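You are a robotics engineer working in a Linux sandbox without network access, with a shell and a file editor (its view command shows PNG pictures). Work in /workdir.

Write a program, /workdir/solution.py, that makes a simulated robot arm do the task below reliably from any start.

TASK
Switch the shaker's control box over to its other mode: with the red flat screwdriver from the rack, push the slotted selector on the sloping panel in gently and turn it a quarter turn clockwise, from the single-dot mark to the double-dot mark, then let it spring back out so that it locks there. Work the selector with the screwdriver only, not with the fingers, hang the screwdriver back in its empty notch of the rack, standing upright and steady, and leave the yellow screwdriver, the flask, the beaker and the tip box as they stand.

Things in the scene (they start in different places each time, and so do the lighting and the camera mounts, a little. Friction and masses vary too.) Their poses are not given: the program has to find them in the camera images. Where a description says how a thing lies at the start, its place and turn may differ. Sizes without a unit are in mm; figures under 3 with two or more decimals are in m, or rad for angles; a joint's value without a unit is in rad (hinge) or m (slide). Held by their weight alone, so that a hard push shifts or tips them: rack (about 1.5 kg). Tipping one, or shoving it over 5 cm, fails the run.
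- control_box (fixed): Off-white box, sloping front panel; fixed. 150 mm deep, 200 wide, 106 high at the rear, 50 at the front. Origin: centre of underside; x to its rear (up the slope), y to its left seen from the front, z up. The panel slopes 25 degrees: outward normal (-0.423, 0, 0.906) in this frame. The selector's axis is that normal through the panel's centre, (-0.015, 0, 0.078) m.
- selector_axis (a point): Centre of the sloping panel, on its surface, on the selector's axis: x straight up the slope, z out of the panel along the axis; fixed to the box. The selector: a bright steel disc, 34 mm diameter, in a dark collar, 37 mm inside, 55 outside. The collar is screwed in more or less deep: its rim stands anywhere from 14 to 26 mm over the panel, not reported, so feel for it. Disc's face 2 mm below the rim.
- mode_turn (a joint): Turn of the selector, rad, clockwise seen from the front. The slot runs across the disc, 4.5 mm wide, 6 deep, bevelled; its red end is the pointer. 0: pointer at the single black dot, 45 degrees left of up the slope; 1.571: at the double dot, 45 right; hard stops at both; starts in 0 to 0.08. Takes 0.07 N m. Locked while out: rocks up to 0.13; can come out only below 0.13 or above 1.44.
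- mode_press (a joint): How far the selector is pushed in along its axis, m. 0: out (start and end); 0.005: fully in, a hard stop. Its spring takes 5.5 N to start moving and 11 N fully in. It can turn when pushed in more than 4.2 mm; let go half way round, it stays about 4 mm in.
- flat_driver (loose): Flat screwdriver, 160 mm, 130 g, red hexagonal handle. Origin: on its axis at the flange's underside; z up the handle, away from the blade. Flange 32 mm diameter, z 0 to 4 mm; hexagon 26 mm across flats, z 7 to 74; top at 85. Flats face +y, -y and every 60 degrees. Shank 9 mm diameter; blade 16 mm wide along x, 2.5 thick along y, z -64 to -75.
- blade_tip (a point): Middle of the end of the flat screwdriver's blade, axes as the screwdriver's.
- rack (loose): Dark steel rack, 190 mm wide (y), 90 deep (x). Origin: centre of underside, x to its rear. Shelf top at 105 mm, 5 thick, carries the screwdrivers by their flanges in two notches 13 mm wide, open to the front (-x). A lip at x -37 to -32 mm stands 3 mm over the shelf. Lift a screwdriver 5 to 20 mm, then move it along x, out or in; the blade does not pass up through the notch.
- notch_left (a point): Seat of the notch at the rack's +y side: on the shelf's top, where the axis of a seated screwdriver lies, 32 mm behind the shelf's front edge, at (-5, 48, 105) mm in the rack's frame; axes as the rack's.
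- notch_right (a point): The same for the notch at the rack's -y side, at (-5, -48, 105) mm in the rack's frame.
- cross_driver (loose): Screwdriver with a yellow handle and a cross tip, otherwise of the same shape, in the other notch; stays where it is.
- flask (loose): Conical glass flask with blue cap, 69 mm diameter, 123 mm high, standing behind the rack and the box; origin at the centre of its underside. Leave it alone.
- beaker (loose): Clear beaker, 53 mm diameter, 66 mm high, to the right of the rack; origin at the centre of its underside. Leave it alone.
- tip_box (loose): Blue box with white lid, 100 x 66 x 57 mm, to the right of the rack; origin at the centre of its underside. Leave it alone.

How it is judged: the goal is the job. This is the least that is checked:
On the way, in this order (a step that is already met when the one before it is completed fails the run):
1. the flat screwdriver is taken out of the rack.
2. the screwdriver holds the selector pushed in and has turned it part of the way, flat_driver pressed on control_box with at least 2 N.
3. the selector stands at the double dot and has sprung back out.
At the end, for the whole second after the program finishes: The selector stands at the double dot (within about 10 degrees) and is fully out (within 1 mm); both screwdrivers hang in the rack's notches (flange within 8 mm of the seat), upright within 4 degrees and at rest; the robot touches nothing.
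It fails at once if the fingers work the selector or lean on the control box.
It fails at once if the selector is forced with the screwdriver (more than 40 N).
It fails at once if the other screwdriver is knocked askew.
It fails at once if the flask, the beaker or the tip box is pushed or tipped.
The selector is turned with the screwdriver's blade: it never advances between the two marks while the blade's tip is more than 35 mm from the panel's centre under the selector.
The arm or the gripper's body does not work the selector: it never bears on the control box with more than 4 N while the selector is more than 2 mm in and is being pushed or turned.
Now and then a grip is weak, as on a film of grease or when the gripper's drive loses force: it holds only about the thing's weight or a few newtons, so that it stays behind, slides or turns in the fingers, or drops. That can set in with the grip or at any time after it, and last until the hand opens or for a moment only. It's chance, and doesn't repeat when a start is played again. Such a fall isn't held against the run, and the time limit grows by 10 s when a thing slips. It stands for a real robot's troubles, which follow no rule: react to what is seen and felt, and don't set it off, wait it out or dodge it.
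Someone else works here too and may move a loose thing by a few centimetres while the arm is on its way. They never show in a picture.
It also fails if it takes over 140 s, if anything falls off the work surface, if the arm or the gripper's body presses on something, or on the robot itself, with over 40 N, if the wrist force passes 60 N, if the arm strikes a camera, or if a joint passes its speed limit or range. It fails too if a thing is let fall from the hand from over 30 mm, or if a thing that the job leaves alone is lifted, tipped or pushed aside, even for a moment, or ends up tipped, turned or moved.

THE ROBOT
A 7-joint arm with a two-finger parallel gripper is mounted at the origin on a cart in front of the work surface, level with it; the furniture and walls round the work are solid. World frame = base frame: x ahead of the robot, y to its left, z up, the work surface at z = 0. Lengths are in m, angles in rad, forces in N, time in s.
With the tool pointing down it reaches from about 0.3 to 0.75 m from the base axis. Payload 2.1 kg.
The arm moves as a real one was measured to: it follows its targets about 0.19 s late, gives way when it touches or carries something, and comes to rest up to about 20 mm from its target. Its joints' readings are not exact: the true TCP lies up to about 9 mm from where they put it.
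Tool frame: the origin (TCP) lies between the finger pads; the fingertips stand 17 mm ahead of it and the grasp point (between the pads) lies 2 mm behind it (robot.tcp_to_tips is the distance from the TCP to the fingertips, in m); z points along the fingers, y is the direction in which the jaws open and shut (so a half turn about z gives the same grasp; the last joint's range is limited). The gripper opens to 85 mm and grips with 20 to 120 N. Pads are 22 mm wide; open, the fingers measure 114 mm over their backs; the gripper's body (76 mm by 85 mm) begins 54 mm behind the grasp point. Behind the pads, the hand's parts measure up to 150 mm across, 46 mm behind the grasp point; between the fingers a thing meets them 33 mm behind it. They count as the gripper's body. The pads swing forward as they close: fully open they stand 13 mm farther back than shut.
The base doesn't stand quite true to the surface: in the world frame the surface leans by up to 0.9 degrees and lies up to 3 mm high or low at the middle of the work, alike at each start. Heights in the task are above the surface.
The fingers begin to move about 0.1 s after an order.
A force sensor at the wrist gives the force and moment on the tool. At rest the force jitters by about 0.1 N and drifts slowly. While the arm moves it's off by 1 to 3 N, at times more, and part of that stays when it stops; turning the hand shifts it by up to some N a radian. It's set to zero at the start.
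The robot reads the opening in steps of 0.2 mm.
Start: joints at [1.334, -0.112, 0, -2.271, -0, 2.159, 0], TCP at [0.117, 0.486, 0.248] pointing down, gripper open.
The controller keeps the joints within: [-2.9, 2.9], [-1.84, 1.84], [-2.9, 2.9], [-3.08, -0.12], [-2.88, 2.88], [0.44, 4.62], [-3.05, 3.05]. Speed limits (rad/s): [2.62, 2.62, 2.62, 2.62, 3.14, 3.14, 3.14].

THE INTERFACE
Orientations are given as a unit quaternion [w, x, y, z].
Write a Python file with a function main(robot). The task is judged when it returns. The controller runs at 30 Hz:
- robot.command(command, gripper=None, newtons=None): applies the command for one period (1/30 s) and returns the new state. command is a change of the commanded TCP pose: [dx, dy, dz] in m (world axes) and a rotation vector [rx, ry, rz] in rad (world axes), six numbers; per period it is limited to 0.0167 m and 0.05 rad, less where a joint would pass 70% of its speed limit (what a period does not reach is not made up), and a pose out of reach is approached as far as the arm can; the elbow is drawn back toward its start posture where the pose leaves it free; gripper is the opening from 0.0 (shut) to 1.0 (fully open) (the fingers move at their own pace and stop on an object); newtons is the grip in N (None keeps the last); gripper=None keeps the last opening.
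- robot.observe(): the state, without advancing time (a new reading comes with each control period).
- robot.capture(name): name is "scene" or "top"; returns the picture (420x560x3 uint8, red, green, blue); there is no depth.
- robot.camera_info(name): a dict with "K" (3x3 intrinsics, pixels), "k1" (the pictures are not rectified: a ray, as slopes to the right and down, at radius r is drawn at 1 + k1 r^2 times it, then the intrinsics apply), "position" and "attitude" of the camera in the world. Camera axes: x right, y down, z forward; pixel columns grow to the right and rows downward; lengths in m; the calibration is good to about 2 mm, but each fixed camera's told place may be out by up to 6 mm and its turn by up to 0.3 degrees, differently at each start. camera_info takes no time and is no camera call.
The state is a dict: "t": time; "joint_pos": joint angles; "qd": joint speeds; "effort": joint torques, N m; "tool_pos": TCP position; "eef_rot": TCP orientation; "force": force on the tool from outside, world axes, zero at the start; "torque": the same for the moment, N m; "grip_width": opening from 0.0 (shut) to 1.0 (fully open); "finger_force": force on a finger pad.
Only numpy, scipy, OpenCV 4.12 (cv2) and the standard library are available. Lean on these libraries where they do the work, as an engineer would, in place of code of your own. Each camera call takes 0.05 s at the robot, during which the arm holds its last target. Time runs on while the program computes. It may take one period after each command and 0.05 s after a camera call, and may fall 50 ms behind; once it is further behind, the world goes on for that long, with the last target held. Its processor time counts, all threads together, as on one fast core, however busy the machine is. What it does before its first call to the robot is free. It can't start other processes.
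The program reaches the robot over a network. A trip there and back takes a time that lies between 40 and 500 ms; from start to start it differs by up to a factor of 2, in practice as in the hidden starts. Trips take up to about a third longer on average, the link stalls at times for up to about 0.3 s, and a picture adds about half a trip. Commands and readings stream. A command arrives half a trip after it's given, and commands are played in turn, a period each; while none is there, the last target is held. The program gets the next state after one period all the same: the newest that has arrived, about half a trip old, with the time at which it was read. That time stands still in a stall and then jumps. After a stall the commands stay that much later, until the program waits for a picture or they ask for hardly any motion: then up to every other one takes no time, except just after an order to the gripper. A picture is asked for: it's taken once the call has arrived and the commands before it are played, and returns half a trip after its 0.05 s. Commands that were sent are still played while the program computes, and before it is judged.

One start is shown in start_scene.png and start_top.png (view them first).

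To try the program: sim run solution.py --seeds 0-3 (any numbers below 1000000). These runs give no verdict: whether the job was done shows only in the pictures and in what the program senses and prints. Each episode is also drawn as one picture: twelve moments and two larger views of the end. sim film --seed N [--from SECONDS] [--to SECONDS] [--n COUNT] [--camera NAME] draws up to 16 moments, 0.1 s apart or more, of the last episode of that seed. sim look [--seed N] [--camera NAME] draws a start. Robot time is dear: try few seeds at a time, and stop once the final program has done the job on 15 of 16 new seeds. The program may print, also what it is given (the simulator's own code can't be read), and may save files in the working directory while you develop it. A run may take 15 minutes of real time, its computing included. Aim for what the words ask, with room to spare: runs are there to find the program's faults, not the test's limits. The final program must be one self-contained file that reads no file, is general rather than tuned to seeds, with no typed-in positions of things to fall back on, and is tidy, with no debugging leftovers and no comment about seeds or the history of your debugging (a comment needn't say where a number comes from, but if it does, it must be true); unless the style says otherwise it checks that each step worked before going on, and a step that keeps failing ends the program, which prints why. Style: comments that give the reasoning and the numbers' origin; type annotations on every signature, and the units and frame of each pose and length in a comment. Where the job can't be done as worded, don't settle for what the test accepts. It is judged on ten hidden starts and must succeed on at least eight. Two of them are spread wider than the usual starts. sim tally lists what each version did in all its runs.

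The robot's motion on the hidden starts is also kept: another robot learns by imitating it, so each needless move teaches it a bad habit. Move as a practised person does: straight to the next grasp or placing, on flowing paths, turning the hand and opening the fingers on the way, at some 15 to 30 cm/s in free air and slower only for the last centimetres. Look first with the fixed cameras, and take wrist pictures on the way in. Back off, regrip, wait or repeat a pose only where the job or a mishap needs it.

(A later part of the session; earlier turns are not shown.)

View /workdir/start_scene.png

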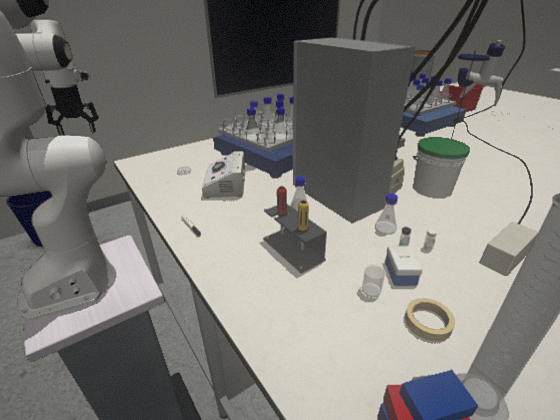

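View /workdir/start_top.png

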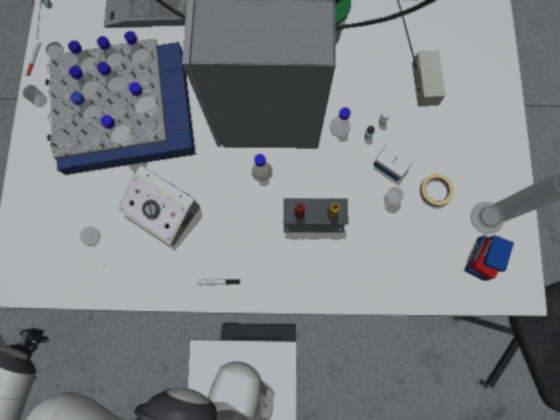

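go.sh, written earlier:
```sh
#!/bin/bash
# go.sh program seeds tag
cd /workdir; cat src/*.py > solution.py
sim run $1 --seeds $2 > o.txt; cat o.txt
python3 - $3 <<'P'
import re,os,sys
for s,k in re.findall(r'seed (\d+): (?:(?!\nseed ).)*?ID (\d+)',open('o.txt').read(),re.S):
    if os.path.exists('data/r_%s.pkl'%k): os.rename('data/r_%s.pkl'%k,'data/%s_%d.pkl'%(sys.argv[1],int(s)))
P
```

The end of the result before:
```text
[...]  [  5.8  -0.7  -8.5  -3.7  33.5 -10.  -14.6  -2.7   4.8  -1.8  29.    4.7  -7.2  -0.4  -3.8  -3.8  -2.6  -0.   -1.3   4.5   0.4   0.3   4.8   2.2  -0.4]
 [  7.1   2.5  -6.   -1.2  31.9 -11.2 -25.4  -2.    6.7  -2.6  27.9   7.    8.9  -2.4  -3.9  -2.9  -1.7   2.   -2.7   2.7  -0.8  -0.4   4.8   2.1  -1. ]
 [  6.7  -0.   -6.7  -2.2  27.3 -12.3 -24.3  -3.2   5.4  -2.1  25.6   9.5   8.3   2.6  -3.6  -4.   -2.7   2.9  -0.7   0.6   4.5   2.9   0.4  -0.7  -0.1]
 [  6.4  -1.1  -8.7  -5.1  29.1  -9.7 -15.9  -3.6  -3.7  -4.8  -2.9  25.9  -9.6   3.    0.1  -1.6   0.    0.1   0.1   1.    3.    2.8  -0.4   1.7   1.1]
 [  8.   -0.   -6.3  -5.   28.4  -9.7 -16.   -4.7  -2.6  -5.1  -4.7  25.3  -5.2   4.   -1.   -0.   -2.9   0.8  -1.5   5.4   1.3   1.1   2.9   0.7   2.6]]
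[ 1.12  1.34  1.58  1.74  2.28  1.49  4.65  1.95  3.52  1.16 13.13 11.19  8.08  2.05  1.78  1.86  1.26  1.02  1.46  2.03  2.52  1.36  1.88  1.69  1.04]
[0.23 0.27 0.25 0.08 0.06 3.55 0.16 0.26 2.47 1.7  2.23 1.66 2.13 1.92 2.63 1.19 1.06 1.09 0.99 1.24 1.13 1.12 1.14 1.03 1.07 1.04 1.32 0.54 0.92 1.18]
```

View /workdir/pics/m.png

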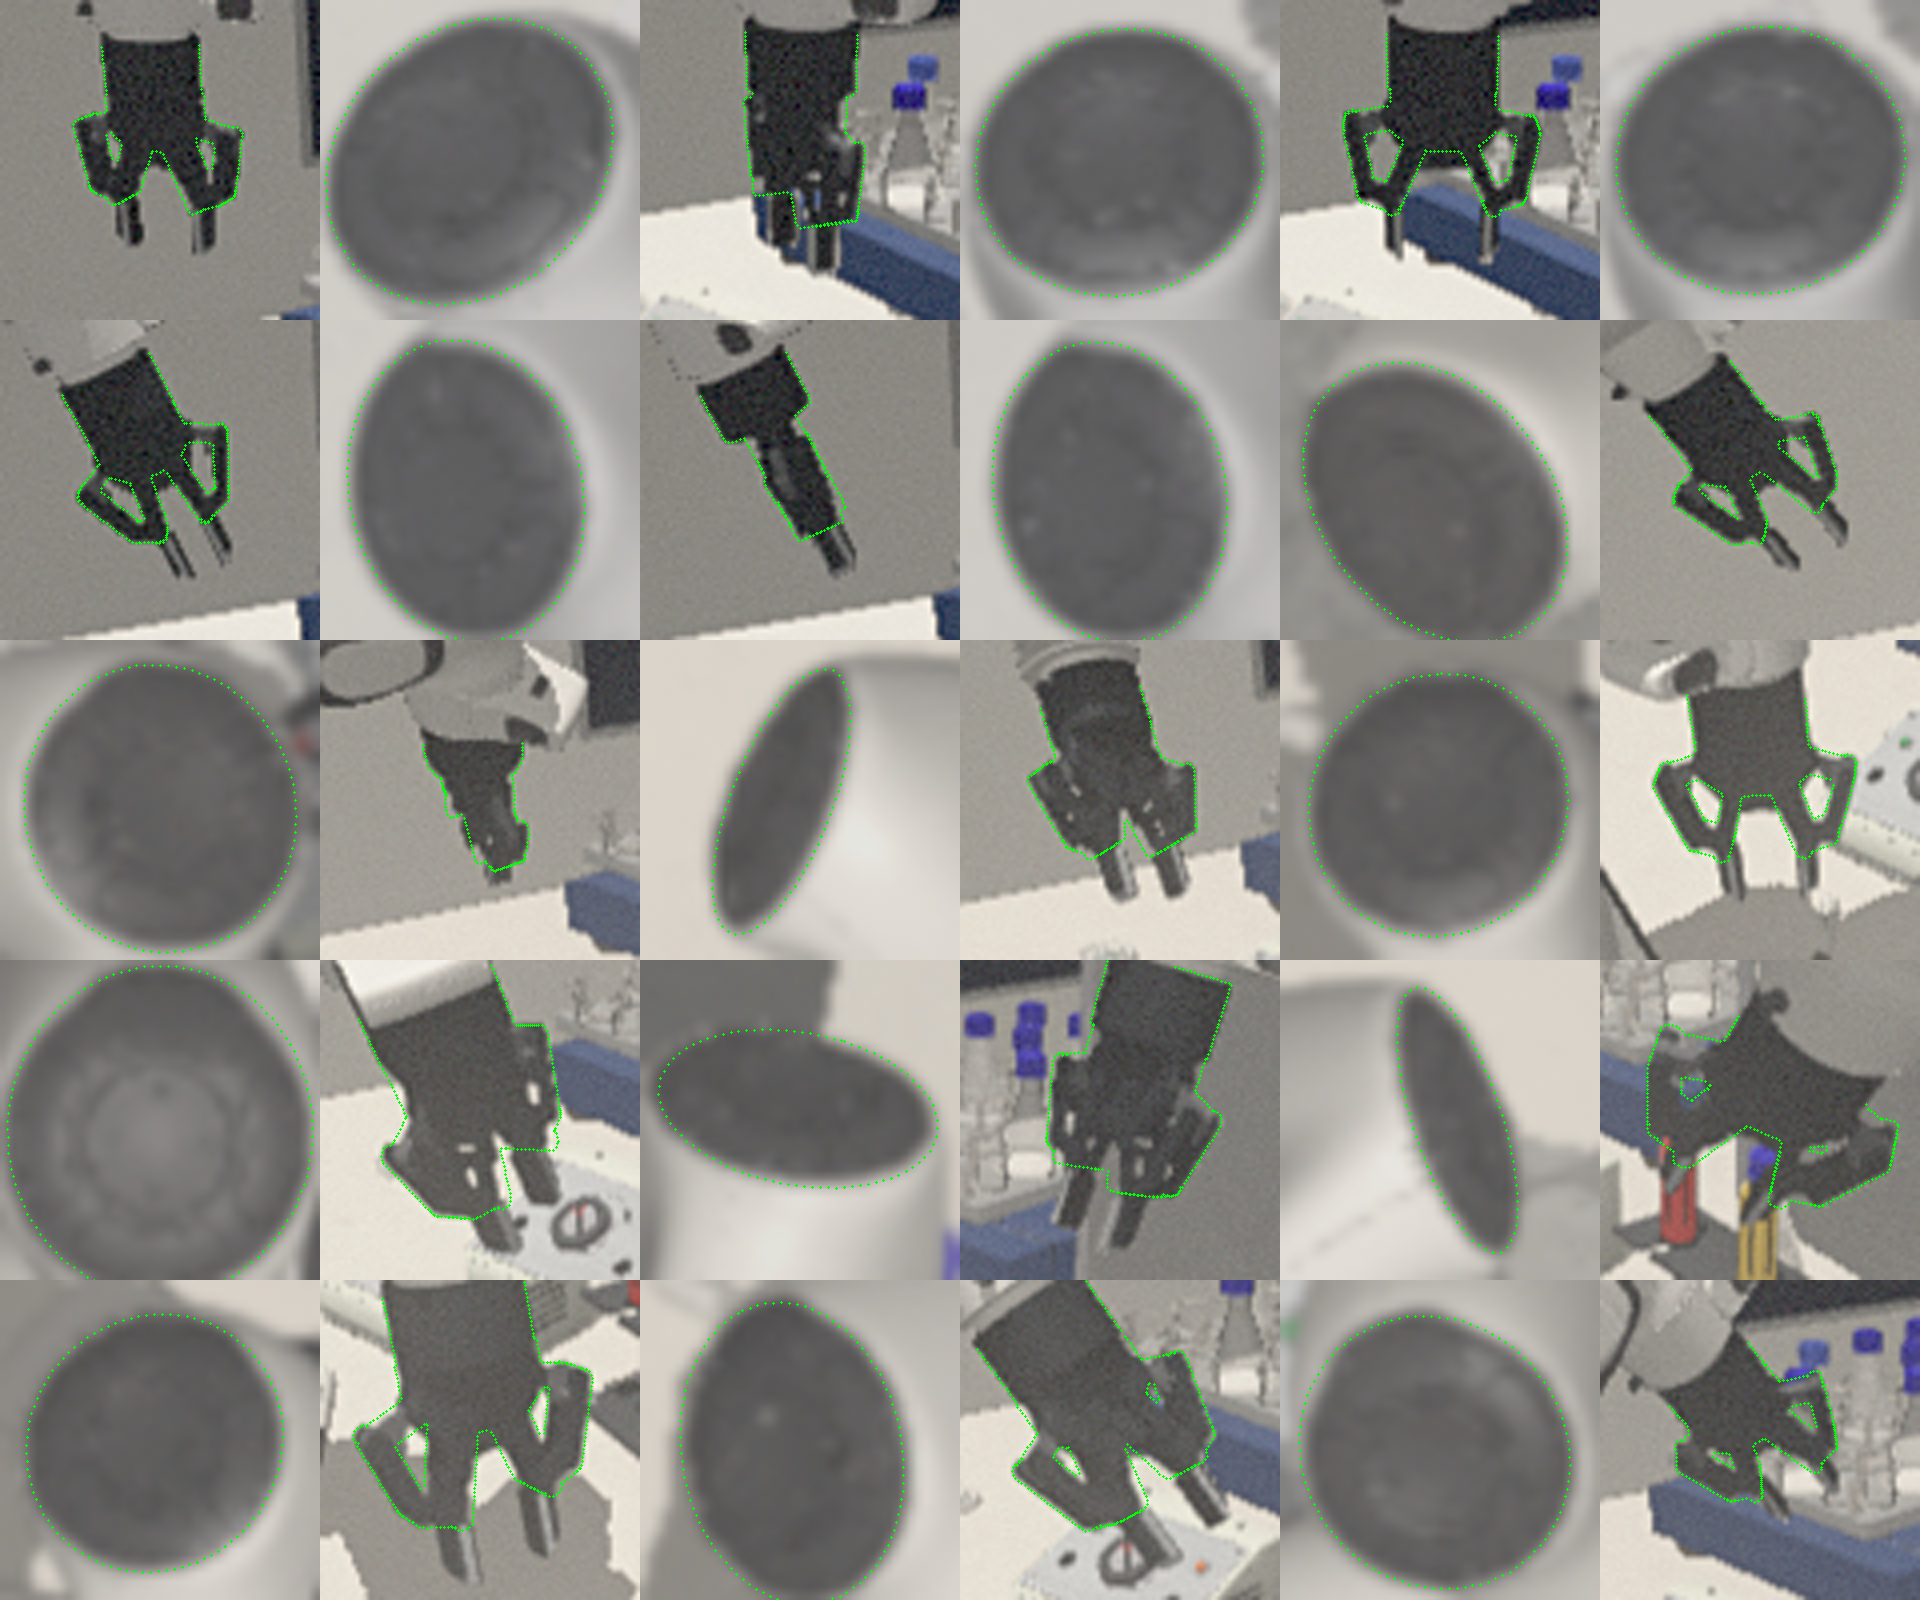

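```bash
cd /workdir; python3 - <<'E'
import sys; sys.path.insert(0,'dev'); from ed import *
edit('src/a_head.py','pose((0, 0.003, -0.0723), (0, -0.2, 0)), lathe((1, 0), sides=32) * (0.0348, 0.0337, 0))','pose((0, -0.0011, -0.0719), (0, -0.217, 0)), lathe((1, 0), sides=32) * (0.0352, 0.0334, 0))',
'FULL_OPENING = ','''JOINT_RANGE = np.array([(-2.9, 2.9), (-1.84, 1.84), (-2.9, 2.9), (-3.08, -0.12), (-2.88, 2.88),
                        (0.44, 4.62), (-3.05, 3.05)])  # rad (task)
# True angle less reading (rad, measured); the estimator refines it in every run.
JOINT_OFFSET = np.array([0.0062, -0.0005, -0.0069, -0.0041, 0.0302, -0.0105, -0.0172])
FULL_OPENING = ''','ACROSS_FLATS = 0.026\n','')
edit('src/b_vision.py','''        # The spreads are about half the limits that the task gives.
        for span in CAMERA_ERROR.values():''','''        for span in CAMERA_ERROR.values():  # half the limits that the task gives''',
'self.reset(JOINT_ERROR, 0, 0.004)','self.reset(JOINT_ERROR, JOINT_OFFSET, [0.0025] * 6 + [0.004])',
'self.reset(SURFACE, 0, (0.002, 0.008, 0.008))','self.reset(SURFACE, (0.0005, 0.003, -0.002), (0.0015, 0.004, 0.004))  # measured',
'"orange": red - blue}','"orange": red - blue,\n                         "blue": blue - (red + green) / 2}',
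'inset=0.25)','inset=0.3)',
'''        if self.held is not None:
            expected = hand_pose(state, joints) @ self.held
        else:
            expected = self.seat_pose(state) if self.lying is None else self.lying
        return expected @ pose(state[..., DRIVER][..., :3], state[..., DRIVER][..., 3:])''',
'''        """The red screwdriver's world pose. In the hand its error counts in the tool's frame."""
        error = pose(state[..., DRIVER][..., :3], state[..., DRIVER][..., 3:])
        if self.held is not None:
            return hand_pose(state, joints) @ error @ self.held
        return (self.seat_pose(state) if self.lying is None else self.lying) @ error''',
'''    def hand_sighting(''','''    def shank_sighting(self, picture: Picture, reach: int) -> Sighting:
        """The steel is darker than the bench and the box; before the rack it finds no such edges."""
        shank = lathe((0.0045, -0.046), (0.0045, -0.012), sides=12)
        return Sighting(picture, [self.driver_shape(picture, [shank], "dark")], self.screens(picture, "red"), reach)

    def hand_sighting(''')
between('src/b_vision.py','    def follow_hand(',None,'''    def follow_hand(self, pictures: Sequence[Picture]) -> None:
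        """Update the joints' errors from new pictures."""
        absorb(self.belief, [self.hand_sighting(picture, 4) for picture in pictures], 2)

    def steel_seen(self, picture: Picture, driver: Array) -> Array:
        """How far (grey levels) a thin new line stands out where the shank of a screwdriver would be.

        driver is a world pose or a stack of them.
        """
        pixels = picture.project(self.state, carry(driver, vector(0, 0, np.linspace(-0.015, -0.060, 10))))[0]
        along = pixels[..., -1:, :] - pixels[..., :1, :]
        beside = 3 * along[..., ::-1] * (1, -1) / (np.linalg.norm(along, axis=-1, keepdims=True) + 1e-6)
        left, middle, right = (picture.sample("light", place) - self.backdrop[picture.name].sample("light", place)
                               for place in (pixels - beside, pixels, pixels + beside))
        return np.minimum(np.maximum(np.minimum(left, right) - middle, middle - np.maximum(left, right)), 40).mean(-1)

    def follow_held(self, side_view: Picture) -> bool:
        """Update the screwdriver's pose in the hand; returns whether it has slipped there.

        Between flat pads it can only slide in the tool's x and z and swing about its y.
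        """
        def sightings(reach: int) -> list[Sighting]:
            return [self.handle_sighting(side_view, reach), self.shank_sighting(side_view, reach)]

        before = self.belief.copy()
        trials = np.tile(self.state, (24 * 61, 1))
        slide, swing = (grid.ravel() for grid in np.meshgrid(np.arange(-5, 19) * 0.0025, np.arange(-30, 31) * 0.04))
        axis = -self.held[:3, 2]  # toward the tip
        trials[:, DRIVER] = np.c_[carry(pose(rotvec=vector(0, swing, 0)), axis) * slide[:, None], vector(0, swing, 0)]
        trials[:, DRIVER.start] += self.state[DRIVER.start]
        drivers = self.driver_pose(trials, side_view.joints)
        red = side_view.sample("red", side_view.project(
            self.state, carry(drivers, vector(0, 0, [0.012, 0.018, 0.024, -0.012, -0.018])))[0])
        score = np.clip(red, 0, 50) @ (1, 1, 1, -1, -1) / 3 + self.steel_seen(side_view, drivers)
        # Seen edge on, a swing hardly shows: then the least change is the likeliest.
        best = np.argmax(score - 15 * np.abs(swing - self.state[DRIVER][4]) - 200 * np.abs(slide))
        self.belief.reset(DRIVER, trials[best, DRIVER], (0.003, 0.0003, 0.005, 0.003, 0.05, 0.005))
        if absorb(self.belief, sightings(1))[0] < 0.3:
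            self.belief = before
            raise Mishap("the red handle is not seen between the fingers")
        ends = [(0, 0, 0), (0, 0, -0.060)]
        old, new = (side_view.project(state, carry(self.driver_pose(state, side_view.joints), ends))[0]
                    for state in (before.mean, self.state))
        slipped = np.abs(new - old).max() > 1.2  # pixels, about 4 mm
        if not slipped:
            self.belief = before
            absorb(self.belief, sightings(1))
        return bool(slipped)

    def hangs_in_notch(self, side_view: Picture) -> bool:
        """Look for the red screwdriver in or near its notch, upright or not, and update its pose."""
        self.seat_driver()
        self.belief.loosen(DRIVER, (0.005, 0.001, 0.001, 0.03, 0.1, 0))
        absorb(self.belief, [self.handle_sighting(side_view, 6)])
        return absorb(self.belief.copy(), [self.handle_sighting(side_view, 0)], 1)[0] > 0.5

    def find_fallen(self, top: Picture, side_view: Picture) -> bool:
        """Look for the red screwdriver where the first picture from above showed nothing red."""
        fresh = top.channels["red"] - np.maximum(self.backdrop["top"].channels["red"], 0) > 15
        count, labels, sizes, _ = cv2.connectedComponentsWithStats(fresh.astype(np.uint8))
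        if count < 2 or sizes[1:, cv2.CC_STAT_AREA].max() < 110:  # the whole handle covers some 200 pixels
            return False
        pixels = np.argwhere(labels == 1 + np.argmax(sizes[1:, cv2.CC_STAT_AREA]))[:, ::-1]
        # It may lie on something: the side view tells how high.
        heights = np.arange(0.014, 0.13, 0.006)
        red = [side_view.sample("red", side_view.project(self.state, top.locate(self.state, pixels, z))[0]).mean()
               for z in heights]
        points = top.locate(self.state, pixels, heights[np.argmax(red - 150 * heights)])
        middle = points.mean(0)
        yaw = heading(np.linalg.svd(points - middle, full_matrices=False)[2][0])
        ways = np.array([pose(middle, (0, 0, yaw + flip)) @ pose(rotvec=(0, np.pi / 2, 0)) @ pose((0, 0, -0.042))
                         for flip in (0, np.pi)])
        self.held, self.lying = None, ways[np.argmax(self.steel_seen(top, ways))]
        self.belief.reset(DRIVER, 0, (0.006, 0.006, 0.006, 0.1, 0.1, 0.001))
        return absorb(self.belief, [make(picture, 2) for make in (self.handle_sighting, self.shank_sighting)
                                    for picture in (top, side_view)])[0] > 0.5

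    def selector_turn(self, top: Picture) -> float | None:
        """The selector's turn (rad) from its dark slot and red pointer; None if they are hidden."""
        face = face_pose(self.state)
        if hidden(top, self.state, carry(face, lathe((0.012, 0), sides=8)), self.screens(top)).any():
            return None
        turns = np.arange(-0.1, 1.68, 0.02)

        def along_slot(channel: str, xs: Array, y: float) -> Array:
            points = carry(face @ spin(-turns), vector(xs, y, 0))
            return top.sample(channel, top.project(self.state, points)[0]).mean(1)

        xs = np.linspace(-0.013, 0.013, 14)
        slot = (along_slot("light", xs, 0.004) + along_slot("light", xs, -0.004)) / 2 - along_slot("light", xs, 0)
        pointer = along_slot("red", np.array([0.011, 0.014]), 0)
        return float(np.clip(turns[np.argmax(slot + 0.2 * pointer)], 0, np.pi / 2))

    def clearance(self, points: Array) -> float:
        """Least distance (m) from world points to the box, the rack, the yellow handle and the flasks."""
        top = self.backdrop["top"]
        caps = top.locate(self.state, top.spots("blue", 4.5, 14), 0.115) * (1, 1, 0)
        blocks = [(rack_pose(self.state), (0.045, 0.095, 0.108)), (self.yellow_pose(self.state), (0.016, 0.016, 0.085)),
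                  *((pose(cap), (0.035, 0.035, 0.123)) for cap in caps),
                  (standing(self.state, BOX), (0.075, 0.100, 0.106))]  # half sizes and heights (task)
        gaps = []
        for frame, size in blocks:
            local = carry(inverse(frame), points)
            gaps.append(np.max(np.c_[np.abs(local[:, :2]), local[:, 2]] - size, 1))
        gaps[-1] = np.maximum(gaps[-1], carry(inverse(rim_pose(self.state)), points)[:, 2])  # the box's slope
        return float(np.min(gaps))
''')
edit('src/b_vision.py','def hand_pose(','''def face_pose(state: Array) -> Array:
    """World pose of the disc's face when it is out: x toward the single dot, z out along the axis."""
    return rim_pose(state) @ pose((0, 0, -0.002), (0, 0, np.pi / 4))


def hand_pose(''','''    def survey(self, top: Picture, side_view: Picture) -> list[float]:''','''    def survey(self, top: Picture, side_view: Picture) -> None:''',
'''        agreement = absorb(self.belief, [make(top, 2) for make in makers], 2)
        agreement += absorb(self.belief, [make(side_view, 6) for make in makers])
        return agreement''','''        if min(absorb(self.belief, [make(top, 2) for make in makers], 2)[:2]) < 0.5:
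            raise Failure("the control box or the rack is not recognised in the picture from above")
        absorb(self.belief, [make(side_view, 6) for make in makers])''',
'0.5 - np.minimum(outside(shifted, blade), outside(shifted, shank)) / 1.5','0.5 - (np.minimum(outside(shifted, blade), outside(shifted, shank)) + 0.25) / 1.5')
edit('src/a_head.py','''    """A step kept failing; the message says which."""
''','''    """A step kept failing; the message says which."""


class Mishap(Exception):
    """A step went wrong in a way that a fresh look and another try may put right."""
''')
edit('src/c_arm.py','''    for _ in range(12):
        change = reach_toward(joints, goal)[0]
        joints = joints + change / max(1.0, np.abs(change).max() / 0.5)
    return joints
''','''    for _ in range(20):
        change = reach_toward(joints, goal)[0]
        joints = joints + change / max(1.0, np.abs(change).max() / 0.5)
        if np.abs(change).max() < 0.02:
            break
    return joints


def posture_for(goal: Array) -> Array | None:
    """Joint angles (rad) with the elbow up for a world tool pose; None if they are near a limit."""
    wrist = carry(goal, (0, 0, -0.26))
    joints = START_JOINTS.copy()
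    joints[0] = heading(wrist)
    joints[6] = wrap(joints[0] - heading(goal[:3, 0]))
    joints = solve_joints(joints, goal)
    joints[6] = wrap(joints[6])
    room = min(np.min(joints - JOINT_RANGE[:, 0]), np.min(JOINT_RANGE[:, 1] - joints))
    reached = np.abs(gap(goal, link_poses(joints)[-1])).max() < 0.002
    return joints if reached and room > 0.15 else None
''','''    def look(self, name''','''    def swing(self, joints: Array, opening: float | None = None, halt: Callable[[], bool] | None = None) -> bool:
        """Move as if straight to joint angles (rad): a large turn of the hand then stays in their range."""
        start = self.posture
        change = gap(link_poses(joints)[-1], self.goal)
        duration = max(np.abs(joints - start).max() / 0.7, np.linalg.norm(change[3:]) / 0.6,
                       np.linalg.norm(change[:3]) / 0.18, 0.5)
        for time in np.arange(PERIOD, duration + PERIOD, PERIOD):
            self.step(link_poses(start + (joints - start) * ease(time / duration))[-1], opening=opening)
            if halt is not None and halt():
                self.brake()
                return False
        return True

    def brake(self) -> None:
        """Come to rest in a quarter of a second, gently enough for a poorly held thing."""
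        stride = gap(self.trail[-1], self.trail[-2])
        for share in np.linspace(1, 0, 8):
            self.step(displaced(self.goal, share * stride))

    def look(self, name''','''            if halt is not None and halt():
                return False
        return True

    def swing''','''            if halt is not None and halt():
                self.brake()
                return False
        return True

    def swing''')
open('src/c_arm.py','a').write('''

class Touch:
    """Presses a point of the screwdriver against something, along -z of a frame (as the joints read it).

    With readings half a second old, steering by the force would hunt. So the force is commanded
    outright through the arm's springs, and the goal is kept just beyond the point of contact.
    """

    def __init__(self, arm: Arm, frame: Array, point: Array, free_force: Array) -> None:
        self.arm, self.frame = arm, frame
        self.point = point  # pose of the touching point in the tool frame
        self.free_force, self.free_moment = free_force, arm.moment(6)  # what the sensor reads untouched
        self.place = self.local(arm.goal)[:3, 3]  # m, in the frame: the point's goal
        self.turn = -heading(self.local(arm.goal)[:3, 0])  # rad, clockwise about the frame's z: its goal
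        self.newtons = 0.0

    def local(self, tool: Array) -> Array:
        return inverse(self.frame) @ tool @ self.point

    def tool_at(self, place: Any, turn: float) -> Array:
        return self.frame @ pose(place, (0, 0, -turn)) @ inverse(self.point)

    def where(self) -> Array:
        """The point's latest place (m, in the frame)."""
        return self.local(self.arm.tool)[:3, 3]

    def turned(self) -> float:
        """The point's latest clockwise turn (rad)."""
        return -heading(self.local(self.arm.tool)[:3, 0])

    def force(self) -> Array:
        """The force on the point (N, the frame's axes)."""
        return (self.arm.force() - self.free_force) @ self.frame[:3, :3]

    def torque(self) -> float:
        """The moment (N m) with which a clockwise turn is resisted."""
        return float((self.arm.moment() - self.free_moment) @ self.frame[:3, 2])

    def step(self) -> None:
        goal = self.tool_at(self.place, self.turn)
        push = -self.newtons * self.frame[:3, 2]
        self.arm.step(goal, np.r_[push, np.cross(goal[:3, :3] @ self.point[:3, 3], push)])

    def ramp(self, seconds: float, until: Callable[[], bool] | None = None, y: float | None = None,
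             z: float | None = None, turn: float | None = None, newtons: float | None = None) -> bool:
        """Ease the goal's y, z (m), turn (rad) and push (N) to new values; True if until() ended it."""
        start = np.array([*self.place[1:], self.turn, self.newtons])
        end = np.array([old if new is None else new for old, new in zip(start, (y, z, turn, newtons))])
        for time in np.arange(PERIOD, seconds + PERIOD, PERIOD):
            self.place[1], self.place[2], self.turn, self.newtons = start + (end - start) * ease(time / seconds)
            self.step()
            if until is not None and until():
                return True
        return False

    def slide_into_gap(self, ends: Sequence[float]) -> bool:
        """Slide along y to each of ends (m) in turn, until the point sinks 2 mm into a gap."""
        level = self.where()[2]
        self.place[2] = level - 0.001
        for end in ends:
            way = np.sign(end - self.place[1])
            # Held up by a wall, the point lags its goal by 3 mm for each newton.
            while way * (end - self.where()[1]) > 0 and way * (self.place[1] - self.where()[1]) < 0.014:
                self.place[1] += way * 0.008 * PERIOD * (self.arm.stale < 3)
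                self.step()
                if self.where()[2] < level - 0.002 and self.force()[2] < 5.5:  # not the disc's spring giving
                    return True
            self.place[1] = self.where()[1]
        return False
''')
E
cat > src/d_job.py <<'E'


# ---------------------------------------------------------------- the job

GRIP = 90.0  # N
WEIGHT = 0.130 * 9.81  # N, of the screwdriver (task)
APPROACH_OPENING = 0.060  # m: 15 mm to spare on each side of the handle
ON_FLATS = (0.0235, 0.0262)  # m of opening: the 26 mm read 24.9 under GRIP, the corners would read 29
# The tool in the screwdriver's frame: the pads cover the hexagon's upper half and the
# handle's top stays 6 mm clear of the palm.
GRASP = pose((0, 0, 0.056), (np.pi, 0, 0))
HOVER = 0.070  # m above the grasp: the fingertips clear the handles' tops by 25 mm
LIFT = 0.012  # m: the middle of the 5 to 20 mm that the rack asks for (task)
OUT = 0.062  # m in front of the seat: the flange is clear of the lip
TRAVEL = 0.19  # m/s, mean speed in free air
TIP_HEIGHT = 0.145  # m, world, of the blade on its way: above all but the yellow handle
SLOT_DEPTH, STROKE = 0.006, 0.005  # m (task)
SLOT_PLAY = 0.126  # rad that the 16 x 2.5 mm blade turns in the 4.5 mm slot before it drives
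ASIDE = 0.004  # m: the blade is set down beside the slot, so that the side on which it lies is known
PRESS = 14.0  # N: the spring's 11 (task) and a margin for the arm's friction
MISHAPS = 7  # allowed in all
LAST_START = 125.0  # s: no step begun later would end within the 140 s


class Job:
    def __init__(self, robot: Any) -> None:
        self.arm = Arm(robot)
        self.scene = Scene()
        self.selector = 0.04  # rad, its turn as last seen or felt; starts in 0 to 0.08 (task)
        self.switched = False
        self.misses = 0  # tries at the selector that failed
        self.rehang = False  # the screwdriver must go to its seat before anything else is done with it
        self.blade_misfits = np.zeros(3)  # evidence against each direction of the blade in the hand
        self.grasp_heading = 0.0  # rad, world: of the tool's x at the last grasp from above
        self.way_out: list[tuple[Array, float]] = []  # legs that lead clear of where the tool is

    # ---- helpers

    def as_read(self, tool: Array) -> Array:
        """The pose that the joints report when the tool truly is at a world pose."""
        return link_poses(solve_joints(self.arm.posture, tool) - self.scene.state[JOINT_ERROR])[-1]

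    def in_hand(self) -> Array:
        """The screwdriver's pose in the tool frame."""
        state, joints = self.scene.state, self.arm.joints
        return inverse(hand_pose(state, joints)) @ self.scene.driver_pose(state, joints)

    def off_seat(self, state: Array) -> Array:
        """The screwdriver's flange (m) in the frame of its seat."""
        return (inverse(self.scene.seat_pose(state)) @ self.scene.driver_pose(state, self.arm.joints))[..., :3, 3]

    def look(self, *names: str) -> list[Picture]:
        """Take pictures, the side view last, and correct the hand's pose by them."""
        self.arm.wait(0.2)  # the arm's own lag: it must stand still for the joints to match the picture
        pictures = [self.arm.look(name) for name in (*names, "scene")]
        self.scene.follow_hand(pictures)
        return pictures

    def grip_is_weak(self) -> bool:
        return self.arm.state["finger_force"] < 0.5 * GRIP

    def hand_is_empty(self) -> bool:
        return self.arm.opening < 0.018

    def carry_along(self, legs: Sequence[tuple[Array, float]], limit: float = 8.0) -> None:
        """Glide with the screwdriver; stop if the grip weakens or the force passes limit (N)."""
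        arm, weak, free = self.arm, self.grip_is_weak(), self.arm.force(6)

        def trouble() -> bool:
            return self.hand_is_empty() or self.grip_is_weak() > weak or np.linalg.norm(arm.force() - free) > limit

        if not arm.glide(legs, self.in_hand() @ BLADE_TIP, halt=trouble):
            raise Mishap("the grip weakened" if self.grip_is_weak() else "the screwdriver ran into something")

    def fly(self, goal: Array, speed: float) -> None:
        """Carry the screwdriver to a tool pose (as read) over the box, the rack and the flask."""
        tip = self.in_hand() @ BLADE_TIP
        legs, self.way_out = self.way_out, []
        start = legs[-1][0] if legs else self.arm.goal
        a, b = (start @ tip)[:3, 3], (goal @ tip)[:3, 3]
        line = np.linspace(a, b, 40)[:, :2]
        past_yellow = np.linalg.norm(line - self.scene.yellow_pose(self.scene.state)[:2, 3], axis=1).min()
        height = TIP_HEIGHT if past_yellow > 0.05 else 0.215  # its top is at 0.190 (task)
        if np.linalg.norm((b - a)[:2]) > 0.025:
            if a[2] < height - 0.02:
                legs.append((pose((0, 0, height - a[2])) @ start, 0.15))
            if b[2] < height - 0.02:
                legs.append((pose((0, 0, height - b[2])) @ goal, speed))
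                speed = min(speed, 0.12)
        self.carry_along([*legs, (goal, speed)])

    def close_hand(self) -> None:
        """Close on the handle and wait until the grip is felt."""
        arm = self.arm
        for _ in range(45):
            arm.step(arm.goal, opening=0, newtons=GRIP)
            if not self.grip_is_weak():
                break
        arm.wait(0.1)

    def open_hand(self) -> None:
        """Let go. The order travels with the moves, so the fingers' own 0.35 s is all there is to wait."""
        self.arm.payload = 0
        for _ in range(11):
            self.arm.step(self.arm.goal, opening=APPROACH_OPENING)

    # ---- taking the screwdriver from the rack

    def grasp_pose(self, side_view: Picture, near: float) -> Array:
        """World pose of the tool on that pair of the handle's flats which heads its x nearest to near (rad)."""
        scene = self.scene
        driver = scene.driver_pose(scene.state, side_view.joints) @ spin(scene.flat_turn(side_view))
        turn = wrap(near - heading(driver[:3, 0]))
        return driver @ spin(turn - wrap(turn, np.pi / 3)) @ GRASP

    def grasp(self, first_view: Picture) -> None:
        arm, scene = self.arm, self.scene
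        above = pose((0, 0, HOVER))
        # The jaws close along the side camera's line of sight. That settles the one direction
        # it cannot measure, and leaves in plain view the ways the handle can sit askew.
        sight = heading(scene.seat_pose(scene.state)[:3, 3] - first_view.told[:3, 3])
        hover = self.as_read(above @ self.grasp_pose(first_view, sight - np.pi / 2))
        if np.linalg.norm(gap(hover, arm.goal)[:3]) > 0.02:
            arm.glide([(hover, TRAVEL * 1.1)], np.eye(4), APPROACH_OPENING)
        pictures = self.look("top")
        moved = scene.follow_rack(pictures)  # someone may have moved it meanwhile
        print('moved', moved, scene.state[RACK], scene.state[JOINT_ERROR] * 1e3 - JOINT_OFFSET * 1e3)  #DBG
        goal = self.as_read(self.grasp_pose(pictures[-1], heading(arm.goal[:3, 0])))
        free = arm.force(6)

        def bumped() -> bool:
            return np.linalg.norm(arm.force() - free) > 5

        aside = np.linalg.norm(gap(goal, arm.goal)[:2]) > 0.005
        if not arm.glide([(above @ goal, 0.1)] * int(aside) + [(goal, 0.065)], np.eye(4), APPROACH_OPENING, bumped):
            raise Mishap("the fingers met something on the way down to the handle")
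        self.close_hand()
        print('grip', arm.opening * 1e3, arm.state['finger_force'], arm.force() - free, gap(arm.tool, goal) * 1e3, arm.state['t'])  #DBG
        if self.grip_is_weak() or not ON_FLATS[0] < arm.opening < ON_FLATS[1]:
            raise Mishap("the grip is not firm on the handle's flats")
        self.grasp_heading, self.blade_misfits = heading(goal[:3, 0]), np.zeros(3)
        arm.payload = WEIGHT
        # The pads centre the handle in the tool's y. It still hangs in the notch, which ties
        # the hand's place to the rack's for the way back.
        slack = np.hypot((0.002, 0.0013, 0.0005), self.off_seat(scene.state) / 2)
        offset = self.off_seat(scene.state) * (1, 0, 1)
        scene.held = inverse(GRASP)
        scene.belief.reset(DRIVER, 0, (0.004, 0.0002, 0.004, 0.002, 0.015, 0.005))

        def misfit(state: Array) -> Array:
            return self.off_seat(state) - offset

        scene.belief.constrain(misfit, slack)

    def take_out(self) -> None:
        arm, scene = self.arm, self.scene
        axes = scene.seat_pose(scene.state)[:3, :3]
        self.carry_along([(pose(axes @ (0, 0, LIFT)) @ arm.goal, 0.03)])
        # A handle that stayed behind would drag the rack along by its lip.
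        slipped = scene.follow_held(self.look()[-1])
        print('lifted', slipped, scene.state[DRIVER] * 1e3, self.off_seat(scene.state) * 1e3, arm.state['finger_force'])  #DBG
        if slipped or self.grip_is_weak():
            raise Mishap("the handle slipped as it was lifted")
        self.carry_along([(pose(axes @ (-OUT, 0, 0)) @ arm.goal, 0.055)], limit=4.0)

    # ---- working the selector

    def blade_frame(self) -> Array:
        """The disc's face as the joints read it, x along the slot at turn 0, the way round that suits the wrist."""
        tip = self.in_hand() @ BLADE_TIP
        best = (np.inf, tip)
        for flip in (0, np.pi):
            tool = face_pose(self.scene.state) @ spin(flip - self.selector) @ inverse(tip)
            last = wrap(solve_joints(self.arm.posture, tool)[6])
            # The last joint needs room for the quarter turn, and for a turn by 60 degrees either way.
            cost = abs(last - self.arm.posture[6]) + 10 * max(last - self.selector - 1.0, -2.7 - last, 0)
            if cost < best[0]:
                best = (cost, tool)
        return self.as_read(best[1]) @ tip @ spin(self.selector)

    def line_up(self) -> None:
        """Bring the blade over the selector and find out which way it lies in the hand."""
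        scene = self.scene
        for looks in range(3):
            above = self.blade_frame() @ pose((0, 0, 0.045), (0, 0, -self.selector))
            # Seen from 11 degrees off a flat, the three possible blades are 16, 12 and 8 mm wide.
            view = wrap(heading(carry(inverse(above), scene.backdrop["scene"].told[:3, 3])) - np.pi / 2, np.pi / 3)
            turn = view - np.copysign(np.radians(11), view) * (-1) ** looks
            self.fly(above @ spin(turn) @ inverse(self.in_hand() @ BLADE_TIP), TRAVEL)
            side_view = self.look("top")[-1] if looks == 0 else self.look()[-1]
            if self.hand_is_empty() or scene.follow_held(side_view) or self.grip_is_weak():
                raise Mishap("the screwdriver slipped on the way to the box")
            self.blade_misfits += scene.blade_misfits(side_view)
            print('blade', self.blade_misfits, scene.state[DRIVER] * 1e3, self.arm.state['t'])  #DBG
            best = int(np.argmin(self.blade_misfits))
            scene.held = scene.held @ spin(best * np.pi / 3)
            self.blade_misfits = np.roll(self.blade_misfits - self.blade_misfits[best], -best)
            if self.blade_misfits[1:].min() > 6:
                break

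    def find_slot(self, touch: Touch) -> float:
        """Set the blade down on the disc and slide it into the slot; returns the height (m) of the face when out."""
        sunk = 0.004 if 0.13 < self.selector < 1.44 else 0.0  # left half way, it stays in (task)

        def landed() -> bool:
            return touch.force()[2] > 2 or self.hand_is_empty()

        if not (touch.ramp(0.6, landed, z=-sunk, newtons=4) or touch.ramp(2.5, landed, z=-sunk - 0.012)):
            raise Mishap("the blade does not reach the disc")
        touch.newtons = 4
        level = touch.where()[2] + sunk
        print('face', touch.where() * 1e3, self.arm.state['t'])  #DBG
        if not touch.slide_into_gap((0.007, -0.009)):
            if level > -0.003:
                self.blade_misfits[0] += 12  # as telling as a fair picture
                raise Mishap("the blade does not find the slot")
            level += SLOT_DEPTH  # it came down so far and could not slide: it was in the slot at once
        print('drop', touch.where() * 1e3, touch.place * 1e3, touch.force(), self.arm.state['t'])  #DBG
        return level

    def press_and_turn(self, touch: Touch, level: float) -> None:
        """Push the selector in and turn it up to its stop. touch.turn counts from the slot's present direction."""
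        arm = self.arm
        bottom = level - SLOT_DEPTH - STROKE

        def pressed() -> bool:
            return touch.where()[2] < bottom + 0.002 and touch.force()[2] > 11

        touch.place[1] = touch.where()[1]
        touch.ramp(0.8, z=bottom - 0.001, newtons=PRESS)
        if not (touch.ramp(1.0, pressed) or touch.ramp(1.5, pressed, turn=0.08, newtons=PRESS + 3)):
            raise Mishap("the selector does not go in with the blade in its slot")
        print('pressed', touch.where() * 1e3, touch.force(), arm.state['t'])  #DBG

        def resisted() -> bool:
            force = touch.force()[2]
            if arm.stale < 3 and not PRESS - 1 < force < PRESS + 3:
                touch.newtons = np.clip(touch.newtons + PERIOD * 0.7 * (PRESS + 1 - force), 8, 20)
            return touch.torque() > 0.2 or self.hand_is_empty()  # it takes 0.07 N m (task)

        start, end = self.selector, np.pi / 2 + SLOT_PLAY + 0.01 - self.selector
        stopped = touch.ramp(0.8 + end / 0.9, resisted, turn=end) or touch.ramp(0.2, resisted)
        if stopped:
            touch.turn = touch.turned()
        self.selector = float(np.clip(start + touch.turn - SLOT_PLAY, start, np.pi / 2))
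        print('turned', stopped, touch.turned() + start, touch.torque(), touch.where() * 1e3, touch.force(), arm.state['t'])  #DBG

    def let_spring_out(self, touch: Touch) -> bool:
        """Ease off; returns whether the spring followed the blade all the way out."""
        pushing = [touch.where()[2]]  # heights at which the spring, 5.5 N at least (task), was felt

        def free() -> bool:
            if touch.force()[2] > 3.5:
                pushing.append(touch.where()[2])
            return touch.where()[2] > min(pushing) + STROKE + 0.001

        # Turning back by half the play keeps the blade from binding in the slot.
        touch.ramp(0.9, free, z=pushing[0] + STROKE + 0.001, turn=touch.turn - SLOT_PLAY / 2, newtons=0)
        touch.ramp(1.0, free, z=pushing[0] + STROKE + SLOT_DEPTH + 0.008)
        print('released', (max(pushing) - min(pushing)) * 1e3, touch.where() * 1e3, self.arm.state['t'])  #DBG
        return max(pushing) - min(pushing) > STROKE / 2 + 0.0005  # stuck half way it follows by 1 mm only

    def switch(self) -> None:
        arm = self.arm
        self.line_up()
        tip = self.in_hand() @ BLADE_TIP
        frame = self.blade_frame() @ spin(-self.selector)
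        self.carry_along([(frame @ pose((0, -ASIDE, 0.006)) @ inverse(tip), 0.045)])
        touch = Touch(arm, frame, tip, arm.force(6))
        try:
            self.press_and_turn(touch, self.find_slot(touch))
            if not self.let_spring_out(touch) or self.selector < 1.44:
                raise Mishap("the selector has not locked at the double dot")
            self.switched = True
            self.way_out = [(touch.tool_at((*touch.place[:2], 0.035), touch.turn), 0.06)]
        except Mishap:
            self.misses += 1
            touch.ramp(0.6, newtons=0)
            touch.ramp(1.2, z=0.045)
            raise

    # ---- hanging it back

    def tool_over_seat(self, offset: Sequence[float], turn: float) -> Array:
        """World pose of the tool with the screwdriver upright, turned (rad), at offset (m) from its seat."""
        return self.scene.seat_pose(self.scene.state) @ pose(offset, (0, 0, turn)) @ inverse(self.in_hand())

    def hanging_turn(self) -> float:
        """The screwdriver's turn in the notch (rad) that gives the hand the heading it took it with."""
        return wrap(self.grasp_heading - heading(self.tool_over_seat((0, 0, 0), 0)[:3, 0]))

    def hang(self) -> None:
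        arm, scene = self.arm, self.scene
        turn = self.hanging_turn()

        def at(x: float, z: float) -> Array:
            return self.as_read(self.tool_over_seat((x, 0, z), turn))

        x, y, z = self.off_seat(scene.state)
        if not (x > -0.040 and abs(y) < 0.008 and z < 0.03):  # its shank is not in the notch already
            self.fly(at(-OUT, LIFT), TRAVEL)
            top, side_view = self.look("top")
            if self.hand_is_empty():
                raise Mishap("the screwdriver fell on the way to the rack")
            slipped = scene.follow_held(side_view)
            moved = scene.follow_rack([top, side_view])
            seen = scene.selector_turn(top)
            print('front', slipped, moved, seen, scene.state[DRIVER] * 1e3, self.off_seat(scene.state) * 1e3, arm.state['t'])  #DBG
            if seen is not None and self.switched and seen < 1.3:
                self.selector, self.switched = seen, False
                self.misses += 1
                raise Mishap("the selector is seen not to stand at the double dot")
            if seen is not None and not self.switched and abs(seen - self.selector) > 0.08:
                self.selector = seen
            self.enter_notch(turn)
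        self.set_down(at(-0.002, 0.003), at(-0.002, -0.0015))

    def enter_notch(self, turn: float) -> None:
        """Move the shank into the notch, feeling for the opening if it meets the shelf's edge."""
        arm, scene = self.arm, self.scene
        seat = self.as_read(self.tool_over_seat((0, 0, LIFT), turn)) @ self.in_hand() @ spin(-turn)
        facing = pose((0, 0, -LIFT), (0, -np.pi / 2, 0))  # at the shelf's height, z out of the rack's front
        touch = Touch(arm, seat @ facing, self.in_hand() @ spin(-turn) @ facing, arm.force(6))
        ready = touch.tool_at((0, 0, min(touch.place[2], OUT)), 0)
        if np.linalg.norm(gap(ready, arm.goal) * (1, 1, 1, 0.1, 0.1, 0.1)) > 0.005:
            ready = touch.tool_at((0, 0, OUT), 0)
            self.carry_along([(ready, 0.05)])
            arm.wait(0.3)

        def blocked() -> bool:
            return touch.force()[2] > 2.5 or self.hand_is_empty()

        if not arm.glide([(touch.tool_at((0, 0, 0.045), 0), 0.035), (touch.tool_at((0, 0, 0.002), 0), 0.03)],
                         touch.point, halt=blocked):
            if self.hand_is_empty():
                raise Mishap("the screwdriver fell at the rack")
            print('blocked', touch.where() * 1e3, touch.force(), arm.state['t'])  #DBG
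            way = 1 if touch.force()[1] > 0 else -1  # a corner of the notch pushes the shank toward the opening
            touch.place, touch.turn = touch.local(arm.goal)[:3, 3], 0.0
            touch.ramp(0.4, z=touch.where()[2], newtons=1.5)  # a few newtons more would shove the rack
            touch.ramp(0.5)
            if touch.where()[2] > 0.028 and not touch.slide_into_gap((way * 0.007, -way * 0.007)):
                touch.ramp(1.0, z=OUT, newtons=0)
                raise Mishap("the shank does not find the notch")
            touch.ramp(0.8, y=touch.where()[1], z=min(touch.where()[2], 0.02), newtons=0)
            scene.follow_rack(self.look())

            def off_centre(state: Array) -> Array:
                return self.off_seat(state)[..., 1:2]

            scene.belief.constrain(off_centre, 0.001)

    def set_down(self, over: Array, seated: Array) -> None:
        """Lower the flange on to the shelf through two tool poses (as read), let go and check."""
        arm, scene = self.arm, self.scene
        lifted = pose((0, 0, LIFT - 0.003)) @ over
        legs = [(over, 0.025), (seated, 0.008)]
        if np.linalg.norm(gap(lifted, arm.goal)[:2]) > 0.004:
            legs = [(pose((*(arm.goal - lifted)[:2, 3], 0)) @ lifted, 0.03), (lifted, 0.03)] + legs
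        arm.glide(legs, self.in_hand())
        free = arm.force(6)  # still from before the flange arrived
        for _ in range(40):
            arm.step(pose((0, 0, -0.003 * PERIOD)) @ arm.goal)
            if (arm.force() - free)[2] > 0.8:
                break
        offset = self.off_seat(scene.state)
        print('set', offset * 1e3, arm.force() - free, arm.state['t'])  #DBG
        if np.linalg.norm(offset) > 0.012:
            raise Mishap("the screwdriver has not reached its seat")
        self.open_hand()
        self.withdraw()
        scene.seat_driver()
        pictures = self.look()
        scene.follow_rack(pictures)
        self.check_seated(pictures[-1])

    def withdraw(self) -> None:
        """Take the open hand back along its fingers, until it hovers over the handles."""
        arm = self.arm
        back = arm.goal @ pose((0, 0, -HOVER))
        rise = max(SEAT[2] + GRASP[2, 3] + HOVER - back[2, 3], 0)
        arm.glide([(back, 0.09)] + [(pose((0, 0, rise)) @ back, 0.12)] * int(rise > 0.012), np.eye(4), APPROACH_OPENING)

    def check_seated(self, side_view: Picture) -> None:
        scene = self.scene
        if not scene.hangs_in_notch(side_view):
            raise Mishap("the screwdriver is not seen in its notch")
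        error = scene.state[DRIVER]
        print('seated', error * 1e3, self.arm.state['t'])  #DBG
        self.rehang = np.linalg.norm(error[:3]) > 0.007 or np.linalg.norm(error[3:5]) > np.radians(3.5)

    # ---- after a mishap

    def take_stock(self) -> None:
        """Find out where the screwdriver is now."""
        arm, scene = self.arm, self.scene
        self.way_out = []
        if scene.held is not None:
            pictures = self.look()
            if not self.hand_is_empty():
                scene.follow_held(pictures[-1])
                scene.follow_rack(pictures)
                slip = scene.state[DRIVER]
                in_rack = np.linalg.norm(self.off_seat(scene.state)[:2]) < 0.040
                self.rehang |= bool(self.grip_is_weak() or in_rack or abs(slip[2]) > 0.012 or abs(slip[4]) > 0.1)
                print('stock', slip * 1e3, self.off_seat(scene.state) * 1e3, arm.state['finger_force'], self.rehang)  #DBG
                return
        self.open_hand()
        if arm.goal[2, 3] < SEAT[2] + GRASP[2, 3] + HOVER - 0.012:
            self.withdraw()
        scene.seat_driver()
        for _ in range(2):
            top, side_view = self.look("top")
            scene.follow_rack([top, side_view])
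            if scene.hangs_in_notch(side_view):
                self.check_seated(side_view)
                return
            if scene.find_fallen(top, side_view):
                return
            scene.seat_driver()
            arm.swing(START_JOINTS * (0.7, 1, 1, 0.93, 1, 0.93, 1))  # the arm may be hiding it
        raise Failure("the red screwdriver has fallen out of sight")

    # ---- the whole

    def run(self) -> None:
        scene = self.scene
        top, side_view = self.arm.look("top"), self.arm.look("scene")
        scene.survey(top, side_view)
        print('selector', scene.selector_turn(top), scene.side, scene.state[BOX])  #DBG
        troubles: list[str] = []
        confused = False
        while True:
            finished = self.switched or self.misses >= 4
            try:
                if confused:
                    confused = False
                    self.take_stock()
                elif scene.lying is not None and scene.held is None:
                    self.pick_up()
                elif scene.held is None:
                    if finished and not self.rehang:
                        break
                    self.grasp(side_view)
                    if not finished:
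                        self.rehang = False
                        self.take_out()
                elif finished or self.rehang:
                    self.hang()
                else:
                    self.switch()
            except Mishap as mishap:
                print(f"{self.arm.state['t']:.1f} s: {mishap}")
                troubles.append(str(mishap))
                confused = True
            if len(troubles) > MISHAPS or (confused and self.arm.state["t"] > LAST_START):
                raise Failure(f"too many mishaps, the last: {troubles[-1]}")
        if not self.switched:
            raise Failure("the selector could not be switched; the screwdriver hangs in the rack again")


def main(robot: Any) -> None:
    cv2.setNumThreads(1)
    try:
        Job(robot).run()
        print("The selector is locked at the double dot and the screwdriver hangs in its notch.")
    except Failure as failure:
        print("Stopped:", failure)
E
python3 - <<'E'
import sys; sys.path.insert(0,'dev'); from ed import *
edit('dev/t2.py',"self.torque()])","self.torque(),self.newtons])")
edit('dev/tp.py',"T[:,7:10]","T[:,[7,8,9,13]]")
E
cat > dev/v4.py <<'E'
from lib import *
from pv import pics
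for i in range(20):
    top,sc=start(i); s=S.Scene(); s.survey(top,sc); print(i,'%.2f'%s.selector_turn(top),'%.0f'%np.degrees(s.flat_turn(sc)),s.hangs_in_notch(sc),s.state[S.DRIVER]*1e3, s.clearance(np.array([[.3,0,.1]])))
E
export OMP_NUM_THREADS=1; python3 dev/v4.py && dev/go.sh dev/t2.py 3-4 t4
```

```text
0 0.04 -22 True [-0.6   0.16  0.1   2.18 -4.43  0.  ] 0.12058075082868633
1 0.08 8 True [ 0.95  0.21 -0.12  1.41 -3.24  0.01] 0.16745808109923216
2 0.00 1 True [ 0.15  0.04 -0.22 -1.48 -6.49 -0.01] 0.13351008815111193
3 0.08 2 True [  0.67   0.2   -0.2    8.95 -22.15  -0.  ] 0.12961817396585262
4 0.02 -5 True [ 0.06  0.17 -0.08 11.14 -7.98  0.  ] 0.12533491915438033
5 0.00 16 True [ 0.87  0.63 -0.16  7.65 -8.17 -0.01] 0.11529790023552029
6 0.06 3 True [-0.87  0.54  0.22  9.18  9.2  -0.  ] 0.1450659526905957
7 0.08 23 True [-0.51  0.34  0.12 -2.51 14.51  0.  ] 0.07705216566768051
8 0.06 15 True [  2.27  -0.1   -0.17   8.6  -16.25  -0.  ] 0.178805301840068
9 0.02 -18 True [ 0.96 -0.29 -0.07 -7.27 -3.83 -0.  ] 0.1215785648801972
10 0.08 -27 True [ 0.79  0.4   0.03 -2.84 -7.46 -0.01] 0.06461308906806369
11 0.00 -1 True [ 0.97  0.38 -0.23 20.55 -4.44  0.  ] 0.1570654557499446
12 0.04 8 True [-0.49 -0.01 -0.12  7.41  1.2   0.  ] 0.08492733662870829
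13 0.02 -6 True [ 0.22 -0.01 -0.11  4.83  1.77  0.  ] 0.13941967578150605
14 0.02 -12 True [-0.18  0.27  0.19 -6.71 -4.21 -0.  ] 0.16281803083734947
15 0.08 -1 True [-0.03  0.34 -0.07  3.42 -8.25  0.  ] 0.10038280958759634
16 0.06 -29 True [ 1.37  0.07 -0.23  3.69 -5.78 -0.02] 0.11904432335764549
17 0.14 17 True [ 0.18 -0.12 -0.1  -3.73  6.78  0.  ] 0.14199331761691916
18 0.08 -21 True [  0.93   0.25   0.08   4.3  -20.79  -0.  ] 0.11831223385978261
19 0.06 -11 True [-0.23  0.46 -0.13  2.89 -2.62  0.02] 0.10793621163673162
seed 3: ran (58.45 s, 1.12 s of it while the program computed)
  peaks (forces smoothed over 0.04 s; joint_speed as a share of its limit): {'wrist_N': 27.51, 'joint_speed': 0.36}
  printed:
    ID 818557
    selector 0.08000000000000004 -1 [0.44 0.21 0.37]
    moved False [ 0.5  -0.12 -0.09] [-0.66  0.55 -0.62 -0.14  1.54  0.29  8.61]
    grip 24.894847775175645 88.17780350334942 [ 0.05 -0.44 -0.53] [ 0.84 -0.02 -1.15  0.48 -2.68  0.84] 7.8
    lifted True [ 0.73 -0.04 -0.82  0.24 27.08  0.06] [ 3.57  1.69 15.48] 88.20169486105442
    8.9 s: the handle slipped as it was lifted
    stock [ 1.1  -0.04 -1.38  0.29 15.35  0.1 ] [ 3.11  1.45 14.69] 88.19950075820088 True
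    set [-2.33  0.7  -0.6 ] [0.3  0.05 1.12] 10.9083
    seated [ -2.5    0.18  -0.26  21.27 -22.87   0.  ] 12.825
    moved False [ 0.5  -0.12 -0.09] [-1.03  0.4  -0.95  0.01  2.92 -0.07 11.47]
    grip 24.894847775175645 88.23927939869463 [-0.03 -0.16  1.11] [ 0.   -1.23 -1.56 -1.69 -1.7  -3.06] 16.0583
    lifted False [ 0.94 -0.01 -1.65  0.13 -3.87 -0.  ] [ 2.67  2.03 18.39] 88.19991602562368
    blade [44.41 55.79 67.87] [ 1.23 -0.06 -1.79  0.55 -6.34  0.02] 21.95
    face [-4.52  0.06 -4.86] 24.7167
    drop [-0.63 -1.33 -7.41] [ 0.   -1.33 -5.86] [1.14 5.52 7.19] 29.5917
    pressed [ -0.32  -0.05 -10.33] [-0.13 -0.1  12.68] 30.4917
    turned False 1.6888590754597923 0.04783045155779591 [  1.51   1.94 -10.67] [-2.68  3.28 27.19] 33.3833
    released 6.202228666561046 [ 1.58  0.84 -4.48] 34.4583
    front True True 1.4800000000000002 [   4.54    0.01   -1.5     0.25 -136.71    0.05] [-189.85  -79.78    7.49] 38.4917
    blocked [-2.67 -8.57 74.62] [ 0.08 -2.33  3.59] 42.4
    set [-0.85 -2.4   6.75] [-0.59 -1.64  1.07] 48.8167
    50.6 s: the screwdriver is not seen in its notch
    Traceback (most recent call last):
      File "<string>", line 19, in run
      File "/workdir/dev/t2.py", line 13, in body
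        S.main(robot)
        ~~~~~~^^^^^^^
      File "solution.py", line 1549, in main
        Job(robot).run()
        ~~~~~~~~~~~~~~^^
      File "solution.py", line 1524, in run
        self.pick_up()
        ^^^^^^^^^^^^
    AttributeError: 'Job' object has no attribute 'pick_up'
seed 4: ran (37.94 s, 0.57 s of it while the program computed)
  peaks (forces smoothed over 0.04 s; joint_speed as a share of its limit): {'wrist_N': 23.56, 'joint_speed': 0.37}
  printed:
    ID 196215
    selector 0.020000000000000018 1 [0.48 0.21 0.08]
    moved False [ 0.42 -0.21 -0.39] [-0.2  -1.38 -0.24 -0.12  0.79  1.71  1.3 ]
    grip 24.894847775175645 88.45730836037546 [-0.41  0.86 -0.26] [ 1.23  0.64 -1.06 -2.48 -3.87 -1.49] 8.45
    lifted False [-0.76  0.01 -1.36 -0.04  0.47 -0.01] [ 2.46  0.03 16.37] 88.04143568035215
    blade [50.02 91.8  68.2 ] [-0.15  0.03 -1.41 -0.04 -6.77  0.01] 14.9917
    face [-6.48 -0.15 -4.84] 17.075
    drop [-3.99 -2.45 -6.82] [ 0.   -2.45 -5.84] [-0.87  4.7   6.7 ] 21.5917
    pressed [ -3.94  -1.5  -10.38] [-0.42 -0.04 13.16] 22.6333
    turned False 1.6743113955985238 0.04025860169973385 [  2.37   7.38 -10.34] [ 0.6   4.05 18.44] 25.5333
    released 5.0295603596876575 [ 3.03  2.1  -4.1 ] 26.7667
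    front False False 1.5000000000000002 [-0.06  0.03 -1.48 -0.06 -6.34 -0.04] [-62.09  -1.55   8.75] 31.1167
    set [-4.04 -0.54 -0.04] [ 0.06 -0.06  0.87] 34.1083
    seated [-4.66 -0.25 -0.49 17.76  5.58  0.01] 36.375
    The selector is locked at the double dot and the screwdriver hangs in its notch.
seed 3 drawn, picture: /workdir/pics/film_33_3.png
seed 4 drawn, picture: /workdir/pics/film_33_4.png
2 run
```

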